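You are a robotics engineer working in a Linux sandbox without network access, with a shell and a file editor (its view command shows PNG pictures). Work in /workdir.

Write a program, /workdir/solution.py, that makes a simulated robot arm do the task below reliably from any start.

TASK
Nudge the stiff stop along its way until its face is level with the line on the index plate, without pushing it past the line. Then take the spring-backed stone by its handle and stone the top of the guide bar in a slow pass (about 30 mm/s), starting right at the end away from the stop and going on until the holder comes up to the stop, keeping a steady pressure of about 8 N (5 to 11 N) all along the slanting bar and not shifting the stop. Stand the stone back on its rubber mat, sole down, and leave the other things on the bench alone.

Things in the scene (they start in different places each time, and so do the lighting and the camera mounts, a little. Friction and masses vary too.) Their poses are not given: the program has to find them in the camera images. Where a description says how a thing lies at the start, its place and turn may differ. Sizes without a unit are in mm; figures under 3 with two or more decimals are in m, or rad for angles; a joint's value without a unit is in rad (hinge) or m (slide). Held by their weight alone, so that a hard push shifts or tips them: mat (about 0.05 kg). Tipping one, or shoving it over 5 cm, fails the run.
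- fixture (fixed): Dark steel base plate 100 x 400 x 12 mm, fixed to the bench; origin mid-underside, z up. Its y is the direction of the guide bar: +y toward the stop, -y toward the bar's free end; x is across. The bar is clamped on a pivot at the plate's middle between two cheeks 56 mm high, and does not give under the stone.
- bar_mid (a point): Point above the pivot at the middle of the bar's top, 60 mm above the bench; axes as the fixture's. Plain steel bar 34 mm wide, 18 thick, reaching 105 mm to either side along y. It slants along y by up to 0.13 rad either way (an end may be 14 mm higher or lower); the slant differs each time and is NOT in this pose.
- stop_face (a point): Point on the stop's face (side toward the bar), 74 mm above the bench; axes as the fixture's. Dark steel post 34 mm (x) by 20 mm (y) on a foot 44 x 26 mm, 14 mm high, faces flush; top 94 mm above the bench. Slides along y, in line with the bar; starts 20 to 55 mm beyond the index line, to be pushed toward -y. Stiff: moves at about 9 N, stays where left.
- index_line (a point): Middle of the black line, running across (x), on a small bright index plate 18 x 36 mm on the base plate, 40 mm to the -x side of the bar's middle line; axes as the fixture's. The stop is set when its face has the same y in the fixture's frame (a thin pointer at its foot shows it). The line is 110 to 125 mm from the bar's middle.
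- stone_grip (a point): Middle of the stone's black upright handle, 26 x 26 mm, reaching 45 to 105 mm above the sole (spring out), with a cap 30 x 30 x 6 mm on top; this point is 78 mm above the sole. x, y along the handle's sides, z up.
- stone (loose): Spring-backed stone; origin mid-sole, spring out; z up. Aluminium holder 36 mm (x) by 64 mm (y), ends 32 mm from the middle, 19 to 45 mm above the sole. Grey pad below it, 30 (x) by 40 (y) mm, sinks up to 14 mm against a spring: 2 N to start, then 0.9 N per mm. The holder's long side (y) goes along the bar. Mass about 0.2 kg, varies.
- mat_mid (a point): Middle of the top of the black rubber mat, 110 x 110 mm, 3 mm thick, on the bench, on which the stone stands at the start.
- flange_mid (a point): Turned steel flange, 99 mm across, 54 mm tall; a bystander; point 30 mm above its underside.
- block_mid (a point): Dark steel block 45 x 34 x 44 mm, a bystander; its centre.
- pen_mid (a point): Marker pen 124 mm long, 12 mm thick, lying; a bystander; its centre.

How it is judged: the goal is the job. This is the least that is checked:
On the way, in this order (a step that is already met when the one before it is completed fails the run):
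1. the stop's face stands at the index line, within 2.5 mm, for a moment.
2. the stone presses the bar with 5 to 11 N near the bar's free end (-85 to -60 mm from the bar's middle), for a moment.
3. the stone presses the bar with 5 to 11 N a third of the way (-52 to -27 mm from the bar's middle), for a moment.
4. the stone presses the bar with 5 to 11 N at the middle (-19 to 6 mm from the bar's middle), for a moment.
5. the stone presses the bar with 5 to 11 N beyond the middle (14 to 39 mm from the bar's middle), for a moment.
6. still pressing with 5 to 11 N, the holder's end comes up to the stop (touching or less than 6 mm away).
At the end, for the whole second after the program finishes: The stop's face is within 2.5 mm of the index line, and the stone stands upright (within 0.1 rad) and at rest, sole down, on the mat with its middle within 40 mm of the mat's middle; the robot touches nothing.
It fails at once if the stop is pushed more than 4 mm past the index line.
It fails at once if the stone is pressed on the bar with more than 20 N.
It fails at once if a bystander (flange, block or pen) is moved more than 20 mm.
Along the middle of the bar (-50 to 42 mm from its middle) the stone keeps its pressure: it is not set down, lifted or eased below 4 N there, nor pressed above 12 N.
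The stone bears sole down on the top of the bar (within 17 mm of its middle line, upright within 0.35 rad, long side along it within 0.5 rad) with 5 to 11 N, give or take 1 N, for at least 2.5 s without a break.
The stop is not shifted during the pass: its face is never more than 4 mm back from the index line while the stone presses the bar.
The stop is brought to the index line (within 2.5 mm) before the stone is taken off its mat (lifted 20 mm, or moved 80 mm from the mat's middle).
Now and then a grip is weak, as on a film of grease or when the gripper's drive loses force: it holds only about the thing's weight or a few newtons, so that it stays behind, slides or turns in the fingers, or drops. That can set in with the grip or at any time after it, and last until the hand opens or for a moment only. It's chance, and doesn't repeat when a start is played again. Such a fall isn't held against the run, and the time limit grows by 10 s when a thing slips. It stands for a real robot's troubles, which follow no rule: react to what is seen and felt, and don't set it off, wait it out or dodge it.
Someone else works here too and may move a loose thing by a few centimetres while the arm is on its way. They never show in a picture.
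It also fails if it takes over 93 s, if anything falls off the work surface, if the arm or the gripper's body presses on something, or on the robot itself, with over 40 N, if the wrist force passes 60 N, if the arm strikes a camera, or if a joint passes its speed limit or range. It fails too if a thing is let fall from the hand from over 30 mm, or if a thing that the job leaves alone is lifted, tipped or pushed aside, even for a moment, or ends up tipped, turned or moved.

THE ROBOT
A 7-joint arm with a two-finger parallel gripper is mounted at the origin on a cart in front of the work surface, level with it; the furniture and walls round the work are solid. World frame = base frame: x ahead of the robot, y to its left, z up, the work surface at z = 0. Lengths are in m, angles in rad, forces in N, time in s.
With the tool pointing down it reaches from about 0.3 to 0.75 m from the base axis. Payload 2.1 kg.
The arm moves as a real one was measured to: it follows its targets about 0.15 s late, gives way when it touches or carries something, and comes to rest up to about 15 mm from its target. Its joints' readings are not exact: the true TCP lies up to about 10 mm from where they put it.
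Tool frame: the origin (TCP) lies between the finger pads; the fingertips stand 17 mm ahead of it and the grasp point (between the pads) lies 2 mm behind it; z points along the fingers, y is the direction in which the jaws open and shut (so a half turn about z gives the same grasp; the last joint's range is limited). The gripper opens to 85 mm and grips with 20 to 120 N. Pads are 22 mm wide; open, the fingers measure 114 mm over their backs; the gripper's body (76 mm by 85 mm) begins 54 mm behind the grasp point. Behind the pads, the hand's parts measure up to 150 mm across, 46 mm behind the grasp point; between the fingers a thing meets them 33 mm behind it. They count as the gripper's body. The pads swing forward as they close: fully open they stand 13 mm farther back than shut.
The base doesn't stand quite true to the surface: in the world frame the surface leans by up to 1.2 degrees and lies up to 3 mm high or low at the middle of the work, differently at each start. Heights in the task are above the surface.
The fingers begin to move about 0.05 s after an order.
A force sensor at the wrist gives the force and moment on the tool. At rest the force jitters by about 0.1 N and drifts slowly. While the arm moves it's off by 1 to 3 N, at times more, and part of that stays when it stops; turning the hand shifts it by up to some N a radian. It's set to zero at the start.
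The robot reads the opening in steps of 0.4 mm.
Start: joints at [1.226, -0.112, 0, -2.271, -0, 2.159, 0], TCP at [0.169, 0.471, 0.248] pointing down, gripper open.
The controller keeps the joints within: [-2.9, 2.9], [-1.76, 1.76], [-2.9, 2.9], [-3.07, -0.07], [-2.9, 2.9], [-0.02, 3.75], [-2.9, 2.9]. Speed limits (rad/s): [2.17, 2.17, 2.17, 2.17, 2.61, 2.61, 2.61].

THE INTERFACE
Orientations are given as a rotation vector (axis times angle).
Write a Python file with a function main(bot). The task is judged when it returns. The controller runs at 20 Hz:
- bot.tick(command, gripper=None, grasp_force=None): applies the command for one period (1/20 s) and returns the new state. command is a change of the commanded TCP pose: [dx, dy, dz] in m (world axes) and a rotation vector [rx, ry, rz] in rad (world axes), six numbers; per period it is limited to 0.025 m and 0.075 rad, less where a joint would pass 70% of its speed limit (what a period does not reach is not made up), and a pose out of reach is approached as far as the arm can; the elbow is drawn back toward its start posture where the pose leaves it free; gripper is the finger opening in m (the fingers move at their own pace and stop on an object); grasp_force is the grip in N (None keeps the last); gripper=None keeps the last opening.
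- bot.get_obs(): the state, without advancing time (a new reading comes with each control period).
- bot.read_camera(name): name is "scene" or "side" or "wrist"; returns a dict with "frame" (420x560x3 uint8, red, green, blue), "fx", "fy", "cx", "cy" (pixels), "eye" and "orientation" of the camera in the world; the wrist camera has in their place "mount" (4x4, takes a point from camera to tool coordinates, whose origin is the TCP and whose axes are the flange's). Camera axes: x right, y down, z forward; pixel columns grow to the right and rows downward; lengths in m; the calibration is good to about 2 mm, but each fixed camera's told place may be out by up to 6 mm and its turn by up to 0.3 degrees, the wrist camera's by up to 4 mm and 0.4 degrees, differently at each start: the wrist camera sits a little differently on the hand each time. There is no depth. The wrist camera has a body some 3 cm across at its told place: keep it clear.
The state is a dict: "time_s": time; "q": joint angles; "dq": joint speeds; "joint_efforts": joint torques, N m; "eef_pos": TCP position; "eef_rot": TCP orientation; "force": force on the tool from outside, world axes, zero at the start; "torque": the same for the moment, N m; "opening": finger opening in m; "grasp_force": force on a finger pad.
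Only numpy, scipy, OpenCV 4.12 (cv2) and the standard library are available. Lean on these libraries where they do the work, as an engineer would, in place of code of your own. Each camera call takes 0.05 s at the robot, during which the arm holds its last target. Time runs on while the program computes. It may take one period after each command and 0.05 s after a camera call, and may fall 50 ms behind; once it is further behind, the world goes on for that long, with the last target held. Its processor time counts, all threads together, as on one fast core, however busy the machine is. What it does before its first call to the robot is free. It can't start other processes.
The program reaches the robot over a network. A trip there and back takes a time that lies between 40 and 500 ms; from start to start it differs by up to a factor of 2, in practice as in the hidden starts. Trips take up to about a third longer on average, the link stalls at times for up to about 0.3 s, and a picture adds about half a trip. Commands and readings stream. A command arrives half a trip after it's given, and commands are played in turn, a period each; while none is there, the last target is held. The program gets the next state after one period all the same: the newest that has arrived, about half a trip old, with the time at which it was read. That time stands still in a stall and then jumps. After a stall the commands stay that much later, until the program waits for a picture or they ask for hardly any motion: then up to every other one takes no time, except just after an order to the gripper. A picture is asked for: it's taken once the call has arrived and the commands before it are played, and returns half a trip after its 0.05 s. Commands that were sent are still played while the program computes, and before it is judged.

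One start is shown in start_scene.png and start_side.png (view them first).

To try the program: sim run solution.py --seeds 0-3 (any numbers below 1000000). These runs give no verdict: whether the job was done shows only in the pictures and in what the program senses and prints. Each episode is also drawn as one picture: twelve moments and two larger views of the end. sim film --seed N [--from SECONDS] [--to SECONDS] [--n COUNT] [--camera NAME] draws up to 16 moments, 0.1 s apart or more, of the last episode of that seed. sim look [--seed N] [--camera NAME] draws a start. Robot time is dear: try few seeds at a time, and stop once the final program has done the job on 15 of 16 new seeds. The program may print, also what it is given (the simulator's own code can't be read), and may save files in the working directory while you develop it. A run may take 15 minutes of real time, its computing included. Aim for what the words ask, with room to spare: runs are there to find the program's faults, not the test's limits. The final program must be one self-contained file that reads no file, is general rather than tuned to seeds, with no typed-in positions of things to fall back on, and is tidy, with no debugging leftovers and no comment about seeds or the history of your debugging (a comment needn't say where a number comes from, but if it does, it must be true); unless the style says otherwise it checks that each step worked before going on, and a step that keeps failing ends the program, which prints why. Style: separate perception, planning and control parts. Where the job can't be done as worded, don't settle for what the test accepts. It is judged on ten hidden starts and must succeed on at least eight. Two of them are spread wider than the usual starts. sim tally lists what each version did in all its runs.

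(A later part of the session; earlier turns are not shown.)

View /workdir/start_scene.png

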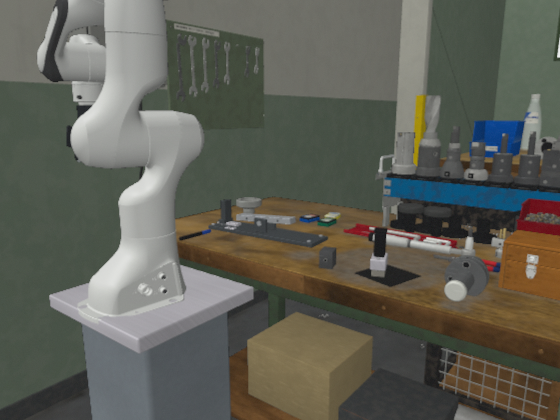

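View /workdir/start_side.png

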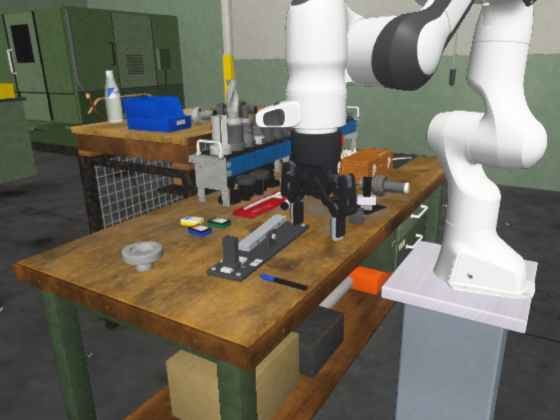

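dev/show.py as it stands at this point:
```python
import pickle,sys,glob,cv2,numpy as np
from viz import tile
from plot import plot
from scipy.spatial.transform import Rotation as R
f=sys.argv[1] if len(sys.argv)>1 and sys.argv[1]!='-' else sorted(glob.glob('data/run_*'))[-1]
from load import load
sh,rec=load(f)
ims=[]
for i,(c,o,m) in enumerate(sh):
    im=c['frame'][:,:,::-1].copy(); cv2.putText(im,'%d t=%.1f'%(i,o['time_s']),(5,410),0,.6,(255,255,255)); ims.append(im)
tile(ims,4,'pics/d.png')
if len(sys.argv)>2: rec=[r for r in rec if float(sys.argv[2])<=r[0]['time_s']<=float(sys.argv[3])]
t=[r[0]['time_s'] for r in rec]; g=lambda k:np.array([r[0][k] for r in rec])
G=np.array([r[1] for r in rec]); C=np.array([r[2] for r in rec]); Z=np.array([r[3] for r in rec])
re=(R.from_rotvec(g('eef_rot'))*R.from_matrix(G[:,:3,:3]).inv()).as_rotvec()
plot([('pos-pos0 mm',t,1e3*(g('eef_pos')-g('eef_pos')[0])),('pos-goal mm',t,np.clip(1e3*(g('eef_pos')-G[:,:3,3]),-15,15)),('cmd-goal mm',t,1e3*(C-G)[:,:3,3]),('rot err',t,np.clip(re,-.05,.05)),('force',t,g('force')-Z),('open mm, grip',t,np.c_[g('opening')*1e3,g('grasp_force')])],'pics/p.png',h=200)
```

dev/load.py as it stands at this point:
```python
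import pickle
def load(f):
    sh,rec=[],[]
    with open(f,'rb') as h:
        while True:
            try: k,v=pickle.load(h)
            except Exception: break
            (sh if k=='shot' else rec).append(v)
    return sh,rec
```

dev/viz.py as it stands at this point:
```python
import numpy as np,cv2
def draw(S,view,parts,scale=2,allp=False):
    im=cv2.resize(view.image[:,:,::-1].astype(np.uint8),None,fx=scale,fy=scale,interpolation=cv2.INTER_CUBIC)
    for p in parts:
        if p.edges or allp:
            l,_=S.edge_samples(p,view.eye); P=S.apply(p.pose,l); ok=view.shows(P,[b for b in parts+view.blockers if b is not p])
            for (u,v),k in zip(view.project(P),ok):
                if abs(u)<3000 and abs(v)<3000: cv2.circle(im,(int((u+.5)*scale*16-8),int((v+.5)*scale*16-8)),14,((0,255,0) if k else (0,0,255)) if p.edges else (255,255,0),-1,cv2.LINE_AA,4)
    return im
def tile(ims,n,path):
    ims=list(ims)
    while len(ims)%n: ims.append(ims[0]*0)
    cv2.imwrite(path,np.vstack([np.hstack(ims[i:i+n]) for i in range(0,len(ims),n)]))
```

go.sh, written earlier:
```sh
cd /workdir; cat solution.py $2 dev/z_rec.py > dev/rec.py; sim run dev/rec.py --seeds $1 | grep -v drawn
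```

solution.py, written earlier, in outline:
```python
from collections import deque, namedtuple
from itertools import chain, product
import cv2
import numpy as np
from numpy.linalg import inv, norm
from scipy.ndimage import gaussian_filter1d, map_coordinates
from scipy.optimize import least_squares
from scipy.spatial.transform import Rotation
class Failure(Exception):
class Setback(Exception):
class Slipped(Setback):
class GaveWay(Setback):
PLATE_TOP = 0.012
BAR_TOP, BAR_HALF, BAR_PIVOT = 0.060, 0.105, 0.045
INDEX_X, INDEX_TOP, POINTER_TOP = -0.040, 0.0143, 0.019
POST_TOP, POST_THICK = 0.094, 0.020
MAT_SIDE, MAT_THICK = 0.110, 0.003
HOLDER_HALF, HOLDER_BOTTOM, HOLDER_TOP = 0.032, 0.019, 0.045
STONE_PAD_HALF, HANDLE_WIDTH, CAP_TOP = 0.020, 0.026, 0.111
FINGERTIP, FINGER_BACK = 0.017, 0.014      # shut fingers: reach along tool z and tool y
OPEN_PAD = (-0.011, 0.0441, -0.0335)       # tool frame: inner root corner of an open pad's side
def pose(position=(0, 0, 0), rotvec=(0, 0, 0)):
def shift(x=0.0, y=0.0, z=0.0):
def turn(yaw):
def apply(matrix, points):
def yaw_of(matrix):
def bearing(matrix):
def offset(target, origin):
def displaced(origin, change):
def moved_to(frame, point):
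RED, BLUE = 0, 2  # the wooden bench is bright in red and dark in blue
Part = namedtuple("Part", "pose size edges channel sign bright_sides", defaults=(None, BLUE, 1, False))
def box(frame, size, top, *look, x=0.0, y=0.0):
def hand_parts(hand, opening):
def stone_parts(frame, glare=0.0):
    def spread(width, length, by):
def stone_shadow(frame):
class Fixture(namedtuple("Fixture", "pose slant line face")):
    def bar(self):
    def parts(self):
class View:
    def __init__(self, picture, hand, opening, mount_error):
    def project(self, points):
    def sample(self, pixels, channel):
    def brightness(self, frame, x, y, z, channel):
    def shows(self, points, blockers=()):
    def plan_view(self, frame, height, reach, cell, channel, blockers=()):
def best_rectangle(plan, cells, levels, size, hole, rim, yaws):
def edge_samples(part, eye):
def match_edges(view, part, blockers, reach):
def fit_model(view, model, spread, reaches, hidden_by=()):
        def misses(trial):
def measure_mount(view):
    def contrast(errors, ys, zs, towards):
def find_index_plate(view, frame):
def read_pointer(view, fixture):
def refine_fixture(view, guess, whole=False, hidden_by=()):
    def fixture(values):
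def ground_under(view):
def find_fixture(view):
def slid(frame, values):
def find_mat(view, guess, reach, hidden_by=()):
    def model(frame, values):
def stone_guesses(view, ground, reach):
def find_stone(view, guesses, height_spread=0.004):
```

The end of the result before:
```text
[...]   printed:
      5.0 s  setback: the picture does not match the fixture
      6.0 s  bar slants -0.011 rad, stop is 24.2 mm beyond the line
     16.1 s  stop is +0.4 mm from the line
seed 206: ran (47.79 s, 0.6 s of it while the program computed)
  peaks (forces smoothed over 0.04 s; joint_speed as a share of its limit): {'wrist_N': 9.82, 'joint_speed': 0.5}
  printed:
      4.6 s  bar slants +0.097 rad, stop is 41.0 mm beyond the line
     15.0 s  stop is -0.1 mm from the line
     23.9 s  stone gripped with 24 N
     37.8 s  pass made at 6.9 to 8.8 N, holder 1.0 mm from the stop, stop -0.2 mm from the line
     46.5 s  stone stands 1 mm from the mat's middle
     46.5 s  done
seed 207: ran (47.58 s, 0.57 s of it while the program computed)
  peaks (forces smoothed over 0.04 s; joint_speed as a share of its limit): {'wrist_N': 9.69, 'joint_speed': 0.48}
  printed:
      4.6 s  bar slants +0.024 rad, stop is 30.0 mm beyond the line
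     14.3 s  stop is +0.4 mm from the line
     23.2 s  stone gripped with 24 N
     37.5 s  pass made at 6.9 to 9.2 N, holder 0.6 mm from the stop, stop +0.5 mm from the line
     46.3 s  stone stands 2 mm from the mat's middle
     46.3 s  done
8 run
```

```bash
cd /workdir; bash dev/go.sh 205 | cut -c1-250; f=$(ls -t data/run_* | head -1); n=${f:9:-4}; python3 dev/show.py $f 17 40
```

View /workdir/pics/d.png

View /workdir/pics/p.png

```text
seed 205: stopped at 26.59 s: the arm or the gripper's body pressed on something with over 40 N (gripper body on stone_c2) (26.59 s, 0.75 s of it while the program computed)
  peaks (forces smoothed over 0.04 s; joint_speed as a share of its limit): {'wrist_N': 9.67, 'joint_speed': 0.48}
  printed:
    data/run_222699109.pkl
      5.0 s  setback: the picture does not match the fixture   weak fits: n8[1.   0.58 1.  ] n8[1.   0.58 1.  ]
      6.0 s  bar slants -0.011 rad, stop is 24.1 mm beyond the line   weak fits: n8[1.   0.65 1.  ]
     16.1 s  stop is +0.4 mm from the line
1 run
```

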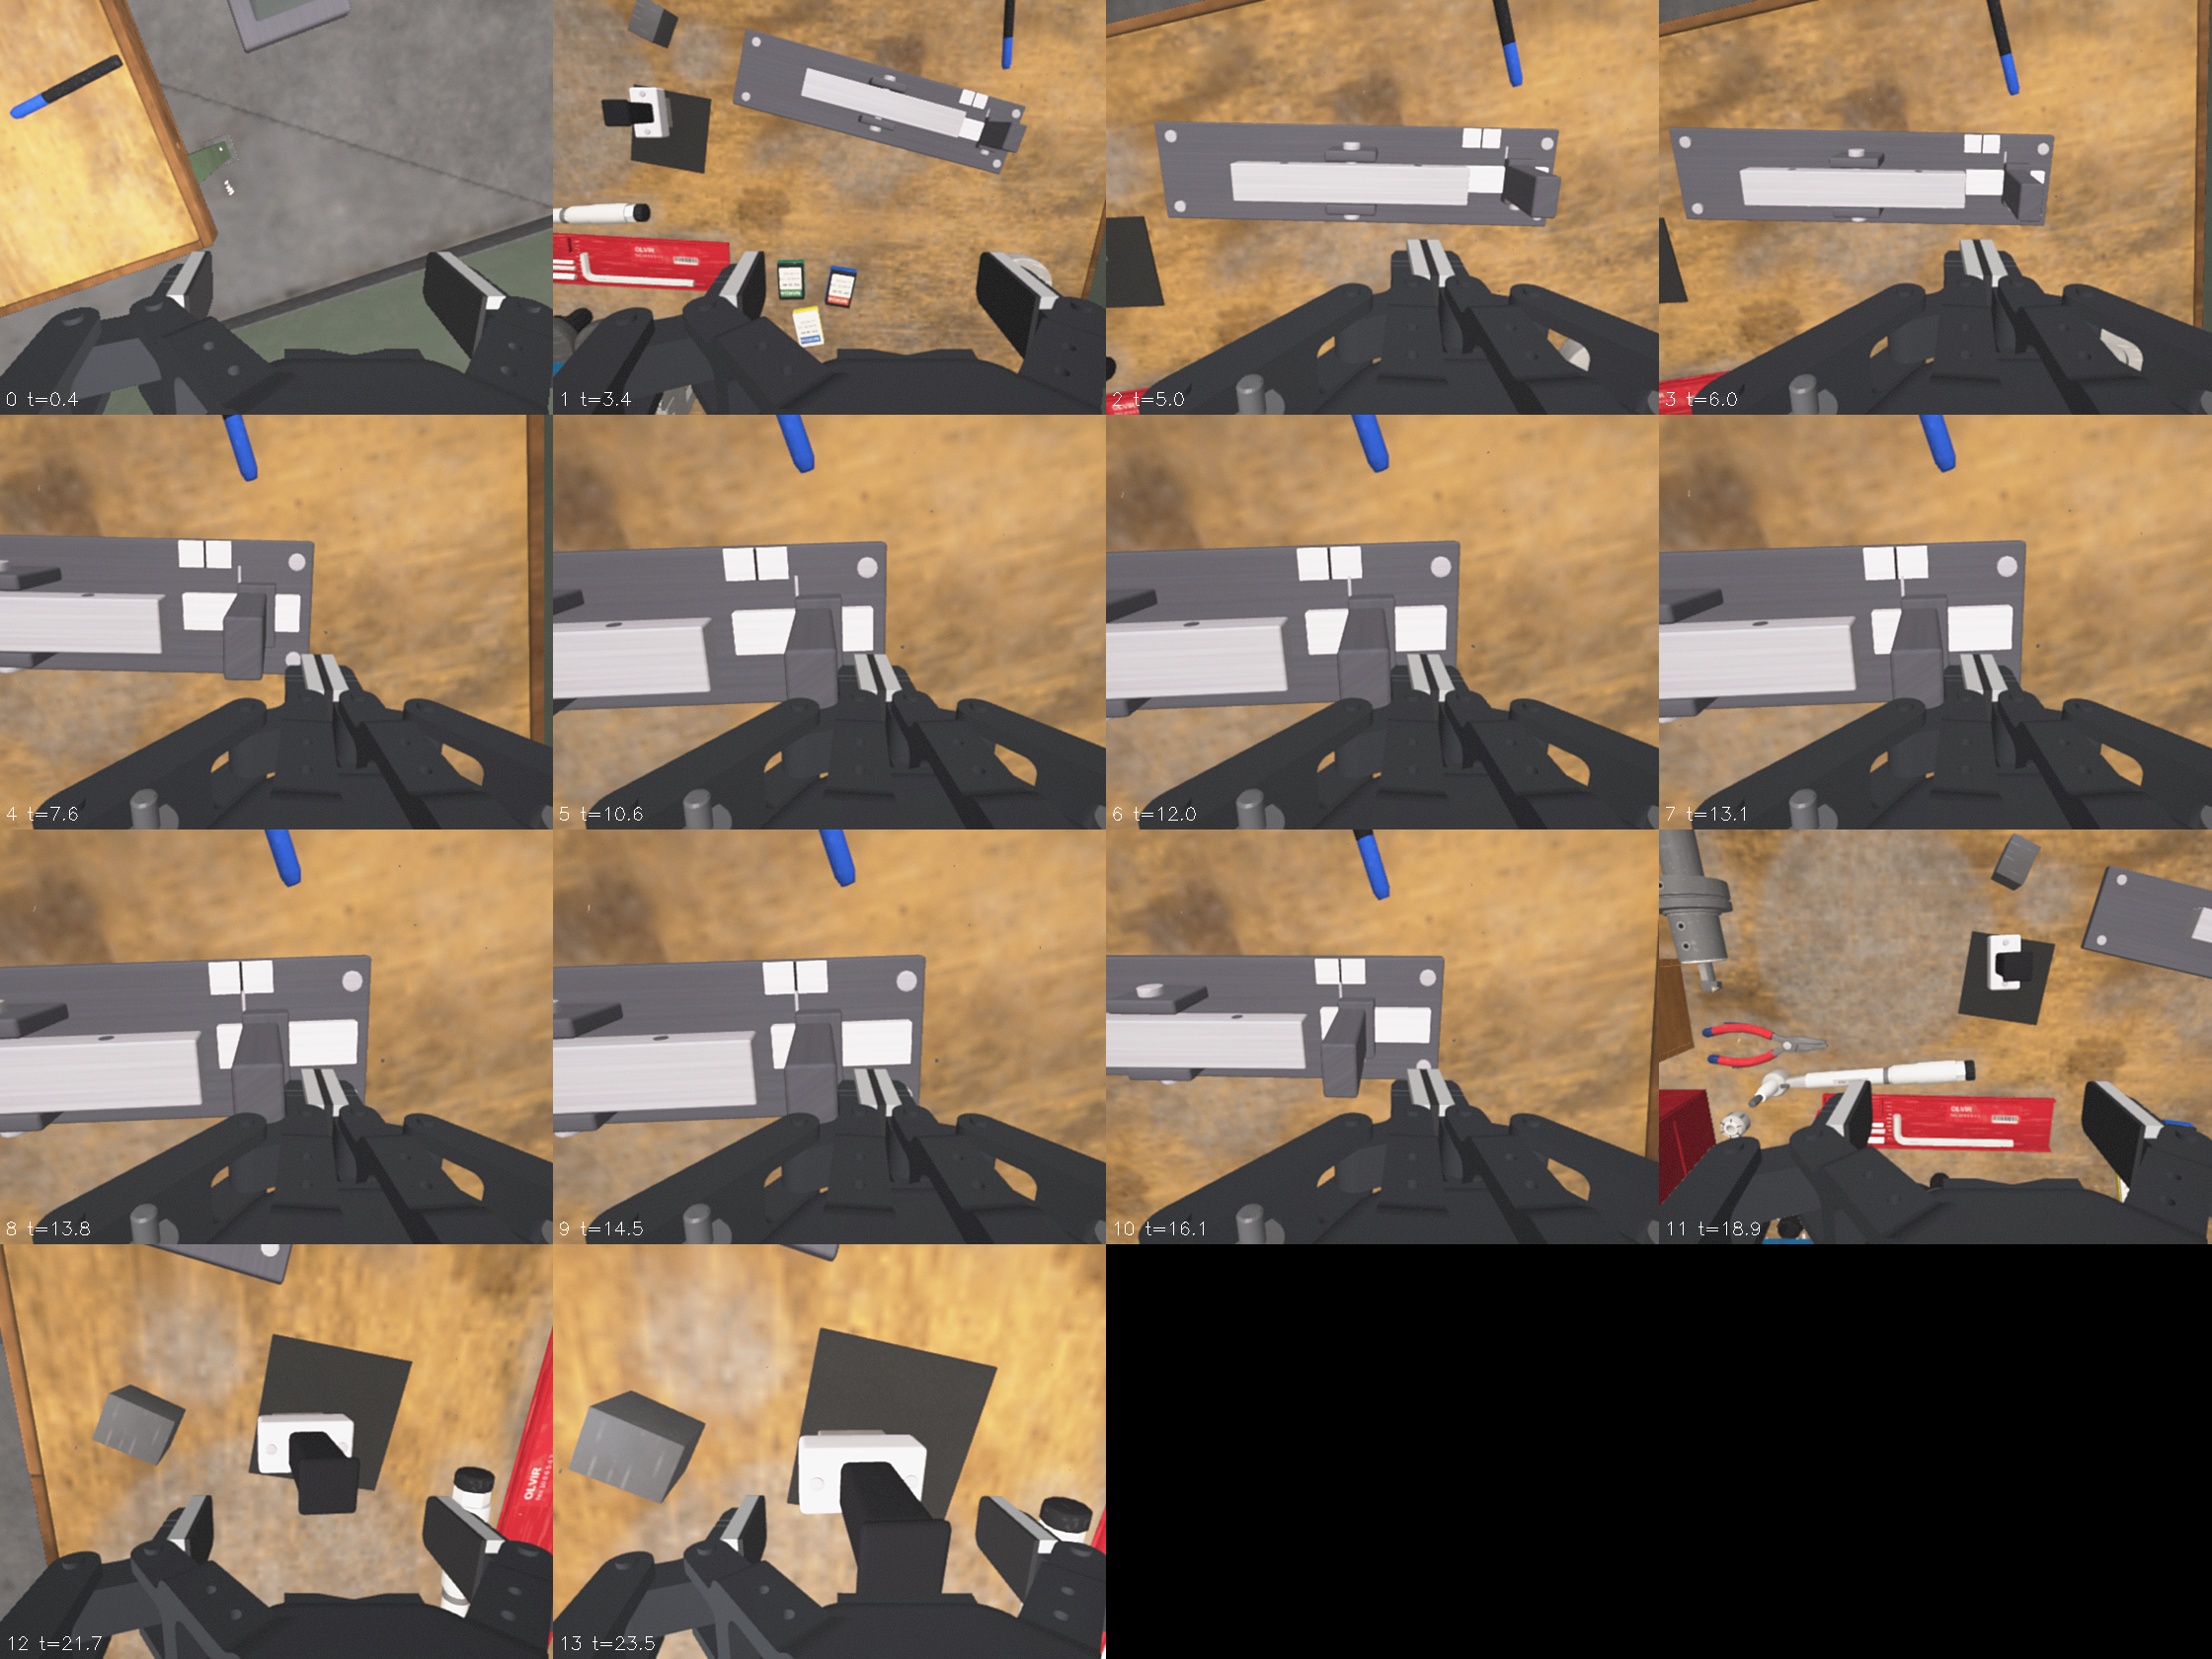

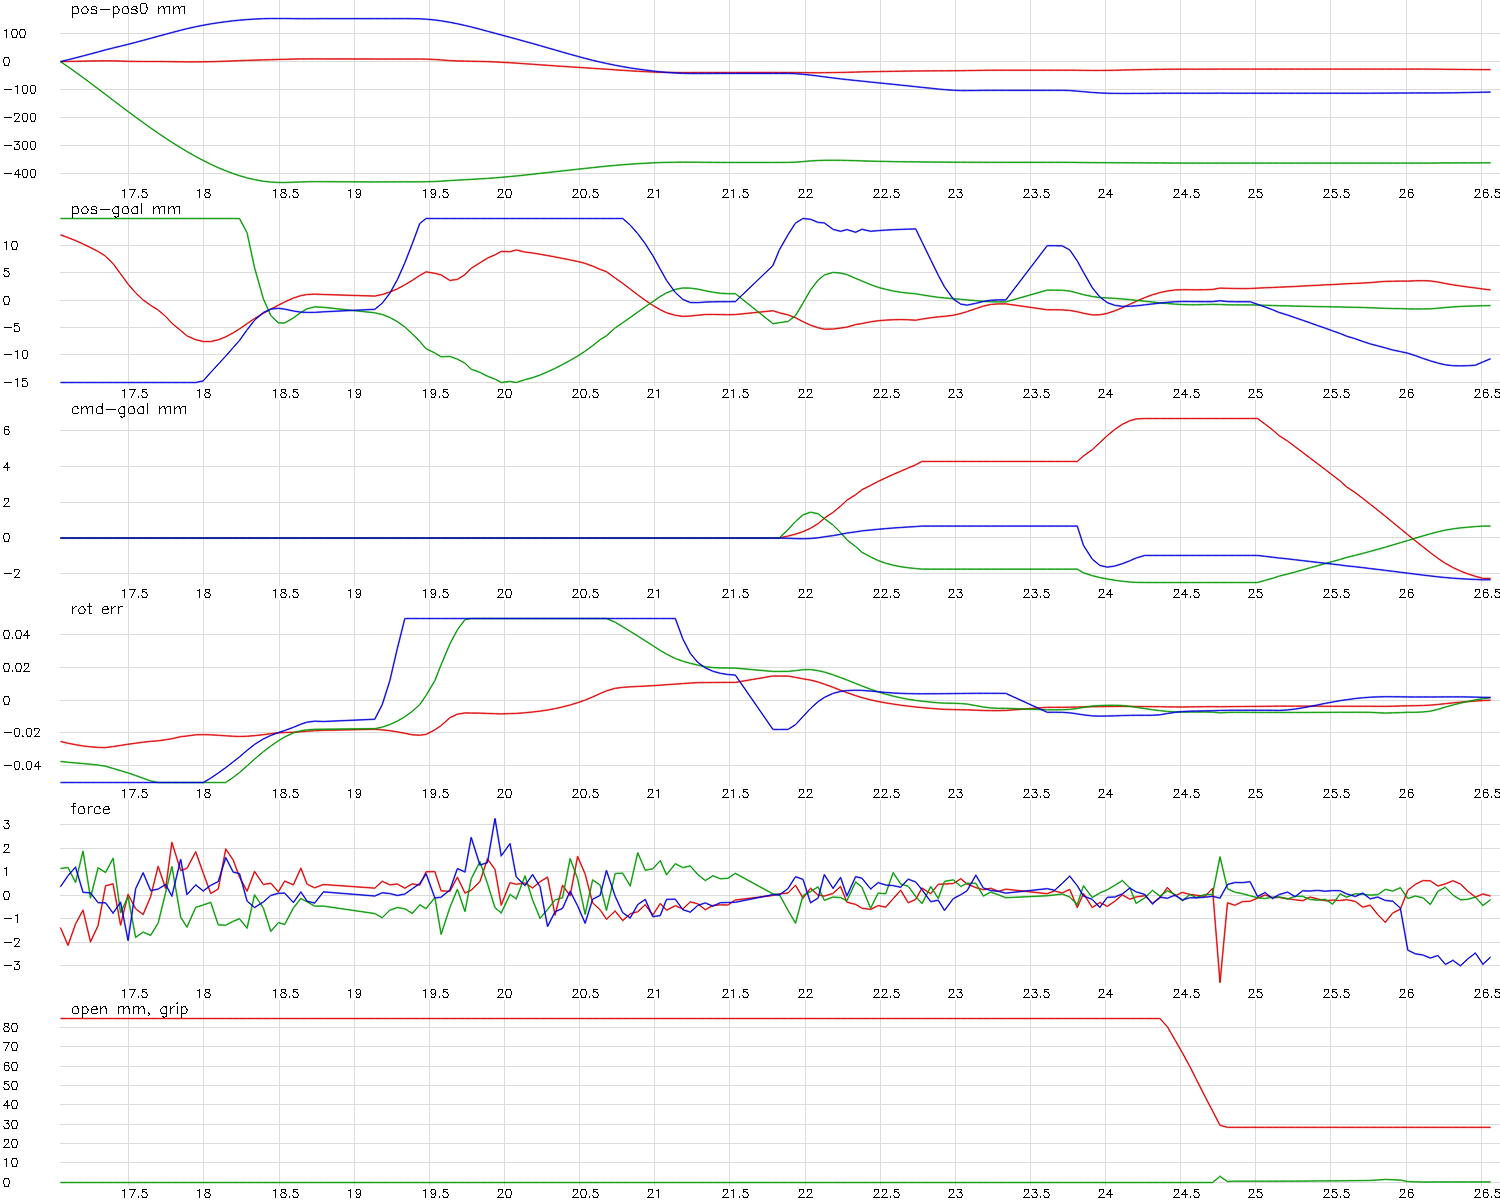

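```bash
cd /workdir; cat > dev/t13.py <<'E'
import glob,sys,numpy as np,cv2
from load import load
from viz import *
sys.path.insert(0,'.'); import solution as S
np.set_printoptions(precision=1,suppress=True,linewidth=200)
_fit=S.fit_model; last=[]
def fm(*a,**k):
    r=_fit(*a,**k); last.append((100*r[1]).round()); return r
S.fit_model=fm
O=lambda T: 1e3*S.offset(T,np.eye(4))
sh,rec=load('data/run_222699109.pkl'); print('used',sh[1][2]*1e3)
for k in (0,1,11,12,13): m=S.measure_mount(S.View(sh[k][0],np.eye(4),0,np.zeros(3))); print(k,None if m is None else m*1e3)
m=S.measure_mount(S.View(sh[0][0],np.eye(4),0,np.zeros(3)))
V=lambda k:S.View(sh[k][0],S.pose(sh[k][1]['eef_pos'],sh[k][1]['eef_rot']),sh[k][1]['opening'],m)
fx=S.find_fixture(V(1)); print(O(fx.pose),fx.slant,last); ims=[]
for k in (2,3,4,5,9,10):
    last.clear(); g=S.refine_fixture(V(k),fx,k<4); fx=g or fx; fx=fx._replace(face=S.read_pointer(V(k),fx)); print(k,O(fx.pose),fx.slant,fx.face-fx.line,last)
    if k in (3,9): ims.append(draw(S,V(k),fx.parts(),2)[200:700,50:950])
v=V(11); mat=S.find_mat(v,S.moved_to(fx.pose,S.ground_under(v)[:3,3]),(.24,.39)); s=S.find_stone(v,S.stone_guesses(v,mat,.11)); print(O(mat),O(s)); last.clear()
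s=S.find_stone(V(12),S.stone_guesses(V(12),S.moved_to(mat,s[:3,3]),.1)); print(O(s),last); ims.append(draw(S,V(12),S.stone_parts(s),2)[200:700,50:950]);last.clear()
s=S.measure_stone(V(13),s,mat); print(O(s),last); ims.append(draw(S,V(13),S.stone_parts(s),2)[200:700,50:950])
v=S.View(sh[0][0],np.eye(4),0,np.zeros(3)); c=[cv2.resize(sh[0][0]['frame'][240:340,x:x+90,::-1],None,fx=5,fy=5) for x in (150,440)]; ims.append(np.hstack(c))
tile(ims,2,'pics/d.png')
E
python3 dev/t13.py
```

View /workdir/pics/d.png

```text
used [ 4.1 -1.6  1.7]
0 [ 4.1 -1.6  1.7]
1 [ 4.1 -1.6  1.6]
11 [ 3.8 -1.4  1.1]
12 [ 4.  -1.4  1.5]
13 [ 4.  -1.6  1.3]
[ 473.8  138.9    2.4    2.8  -37.5 -232.5] -0.013482925575013611 [array([ 99.,  88., 100.])]
2 [ 473.8  138.9    2.4    2.8  -37.5 -232.5] -0.013482925575013611 0.026021115494648347 [array([100.,  58., 100.]), array([100.,  58., 100.])]
3 [ 470.4  142.1    3.3   12.   -31.8 -229.6] -0.010620081718497942 0.02411371945233988 [array([100.,  65., 100.])]
4 [ 467.7  143.4    1.6   15.3  -29.5 -227.2] -0.010620081718497942 0.024004339345431794 [array([100.,  98., 100.])]
5 [ 466.9  142.8    1.8   13.8  -29.1 -226.5] -0.010620081718497942 0.02263113453072789 [array([100.,  98., 100.])]
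9 [ 466.   141.6   15.5  -48.3 -131.8 -235.6] -0.010620081718497942 0.0003749612922178819 [array([ 82.,  96., 100.])]
10 [ 465.6  144.1   16.6  -50.8 -133.9 -240.1] -0.010620081718497942 0.0003458888047246783 [array([ 76.,  79., 100.])]
[ 513.  -169.     4.9  -55.  -132.1 -176. ] [  493.   -183.2    12.6    46.6  -151.5 -1558.9]
[  492.4  -177.6     6.1    43.9  -151.6 -1526.4] [array([96., 94.])]
[  493.   -179.5    -0.6    43.1  -151.6 -1516.4] [array([100., 100.]), array([96.]), array([95., 96.])]
```

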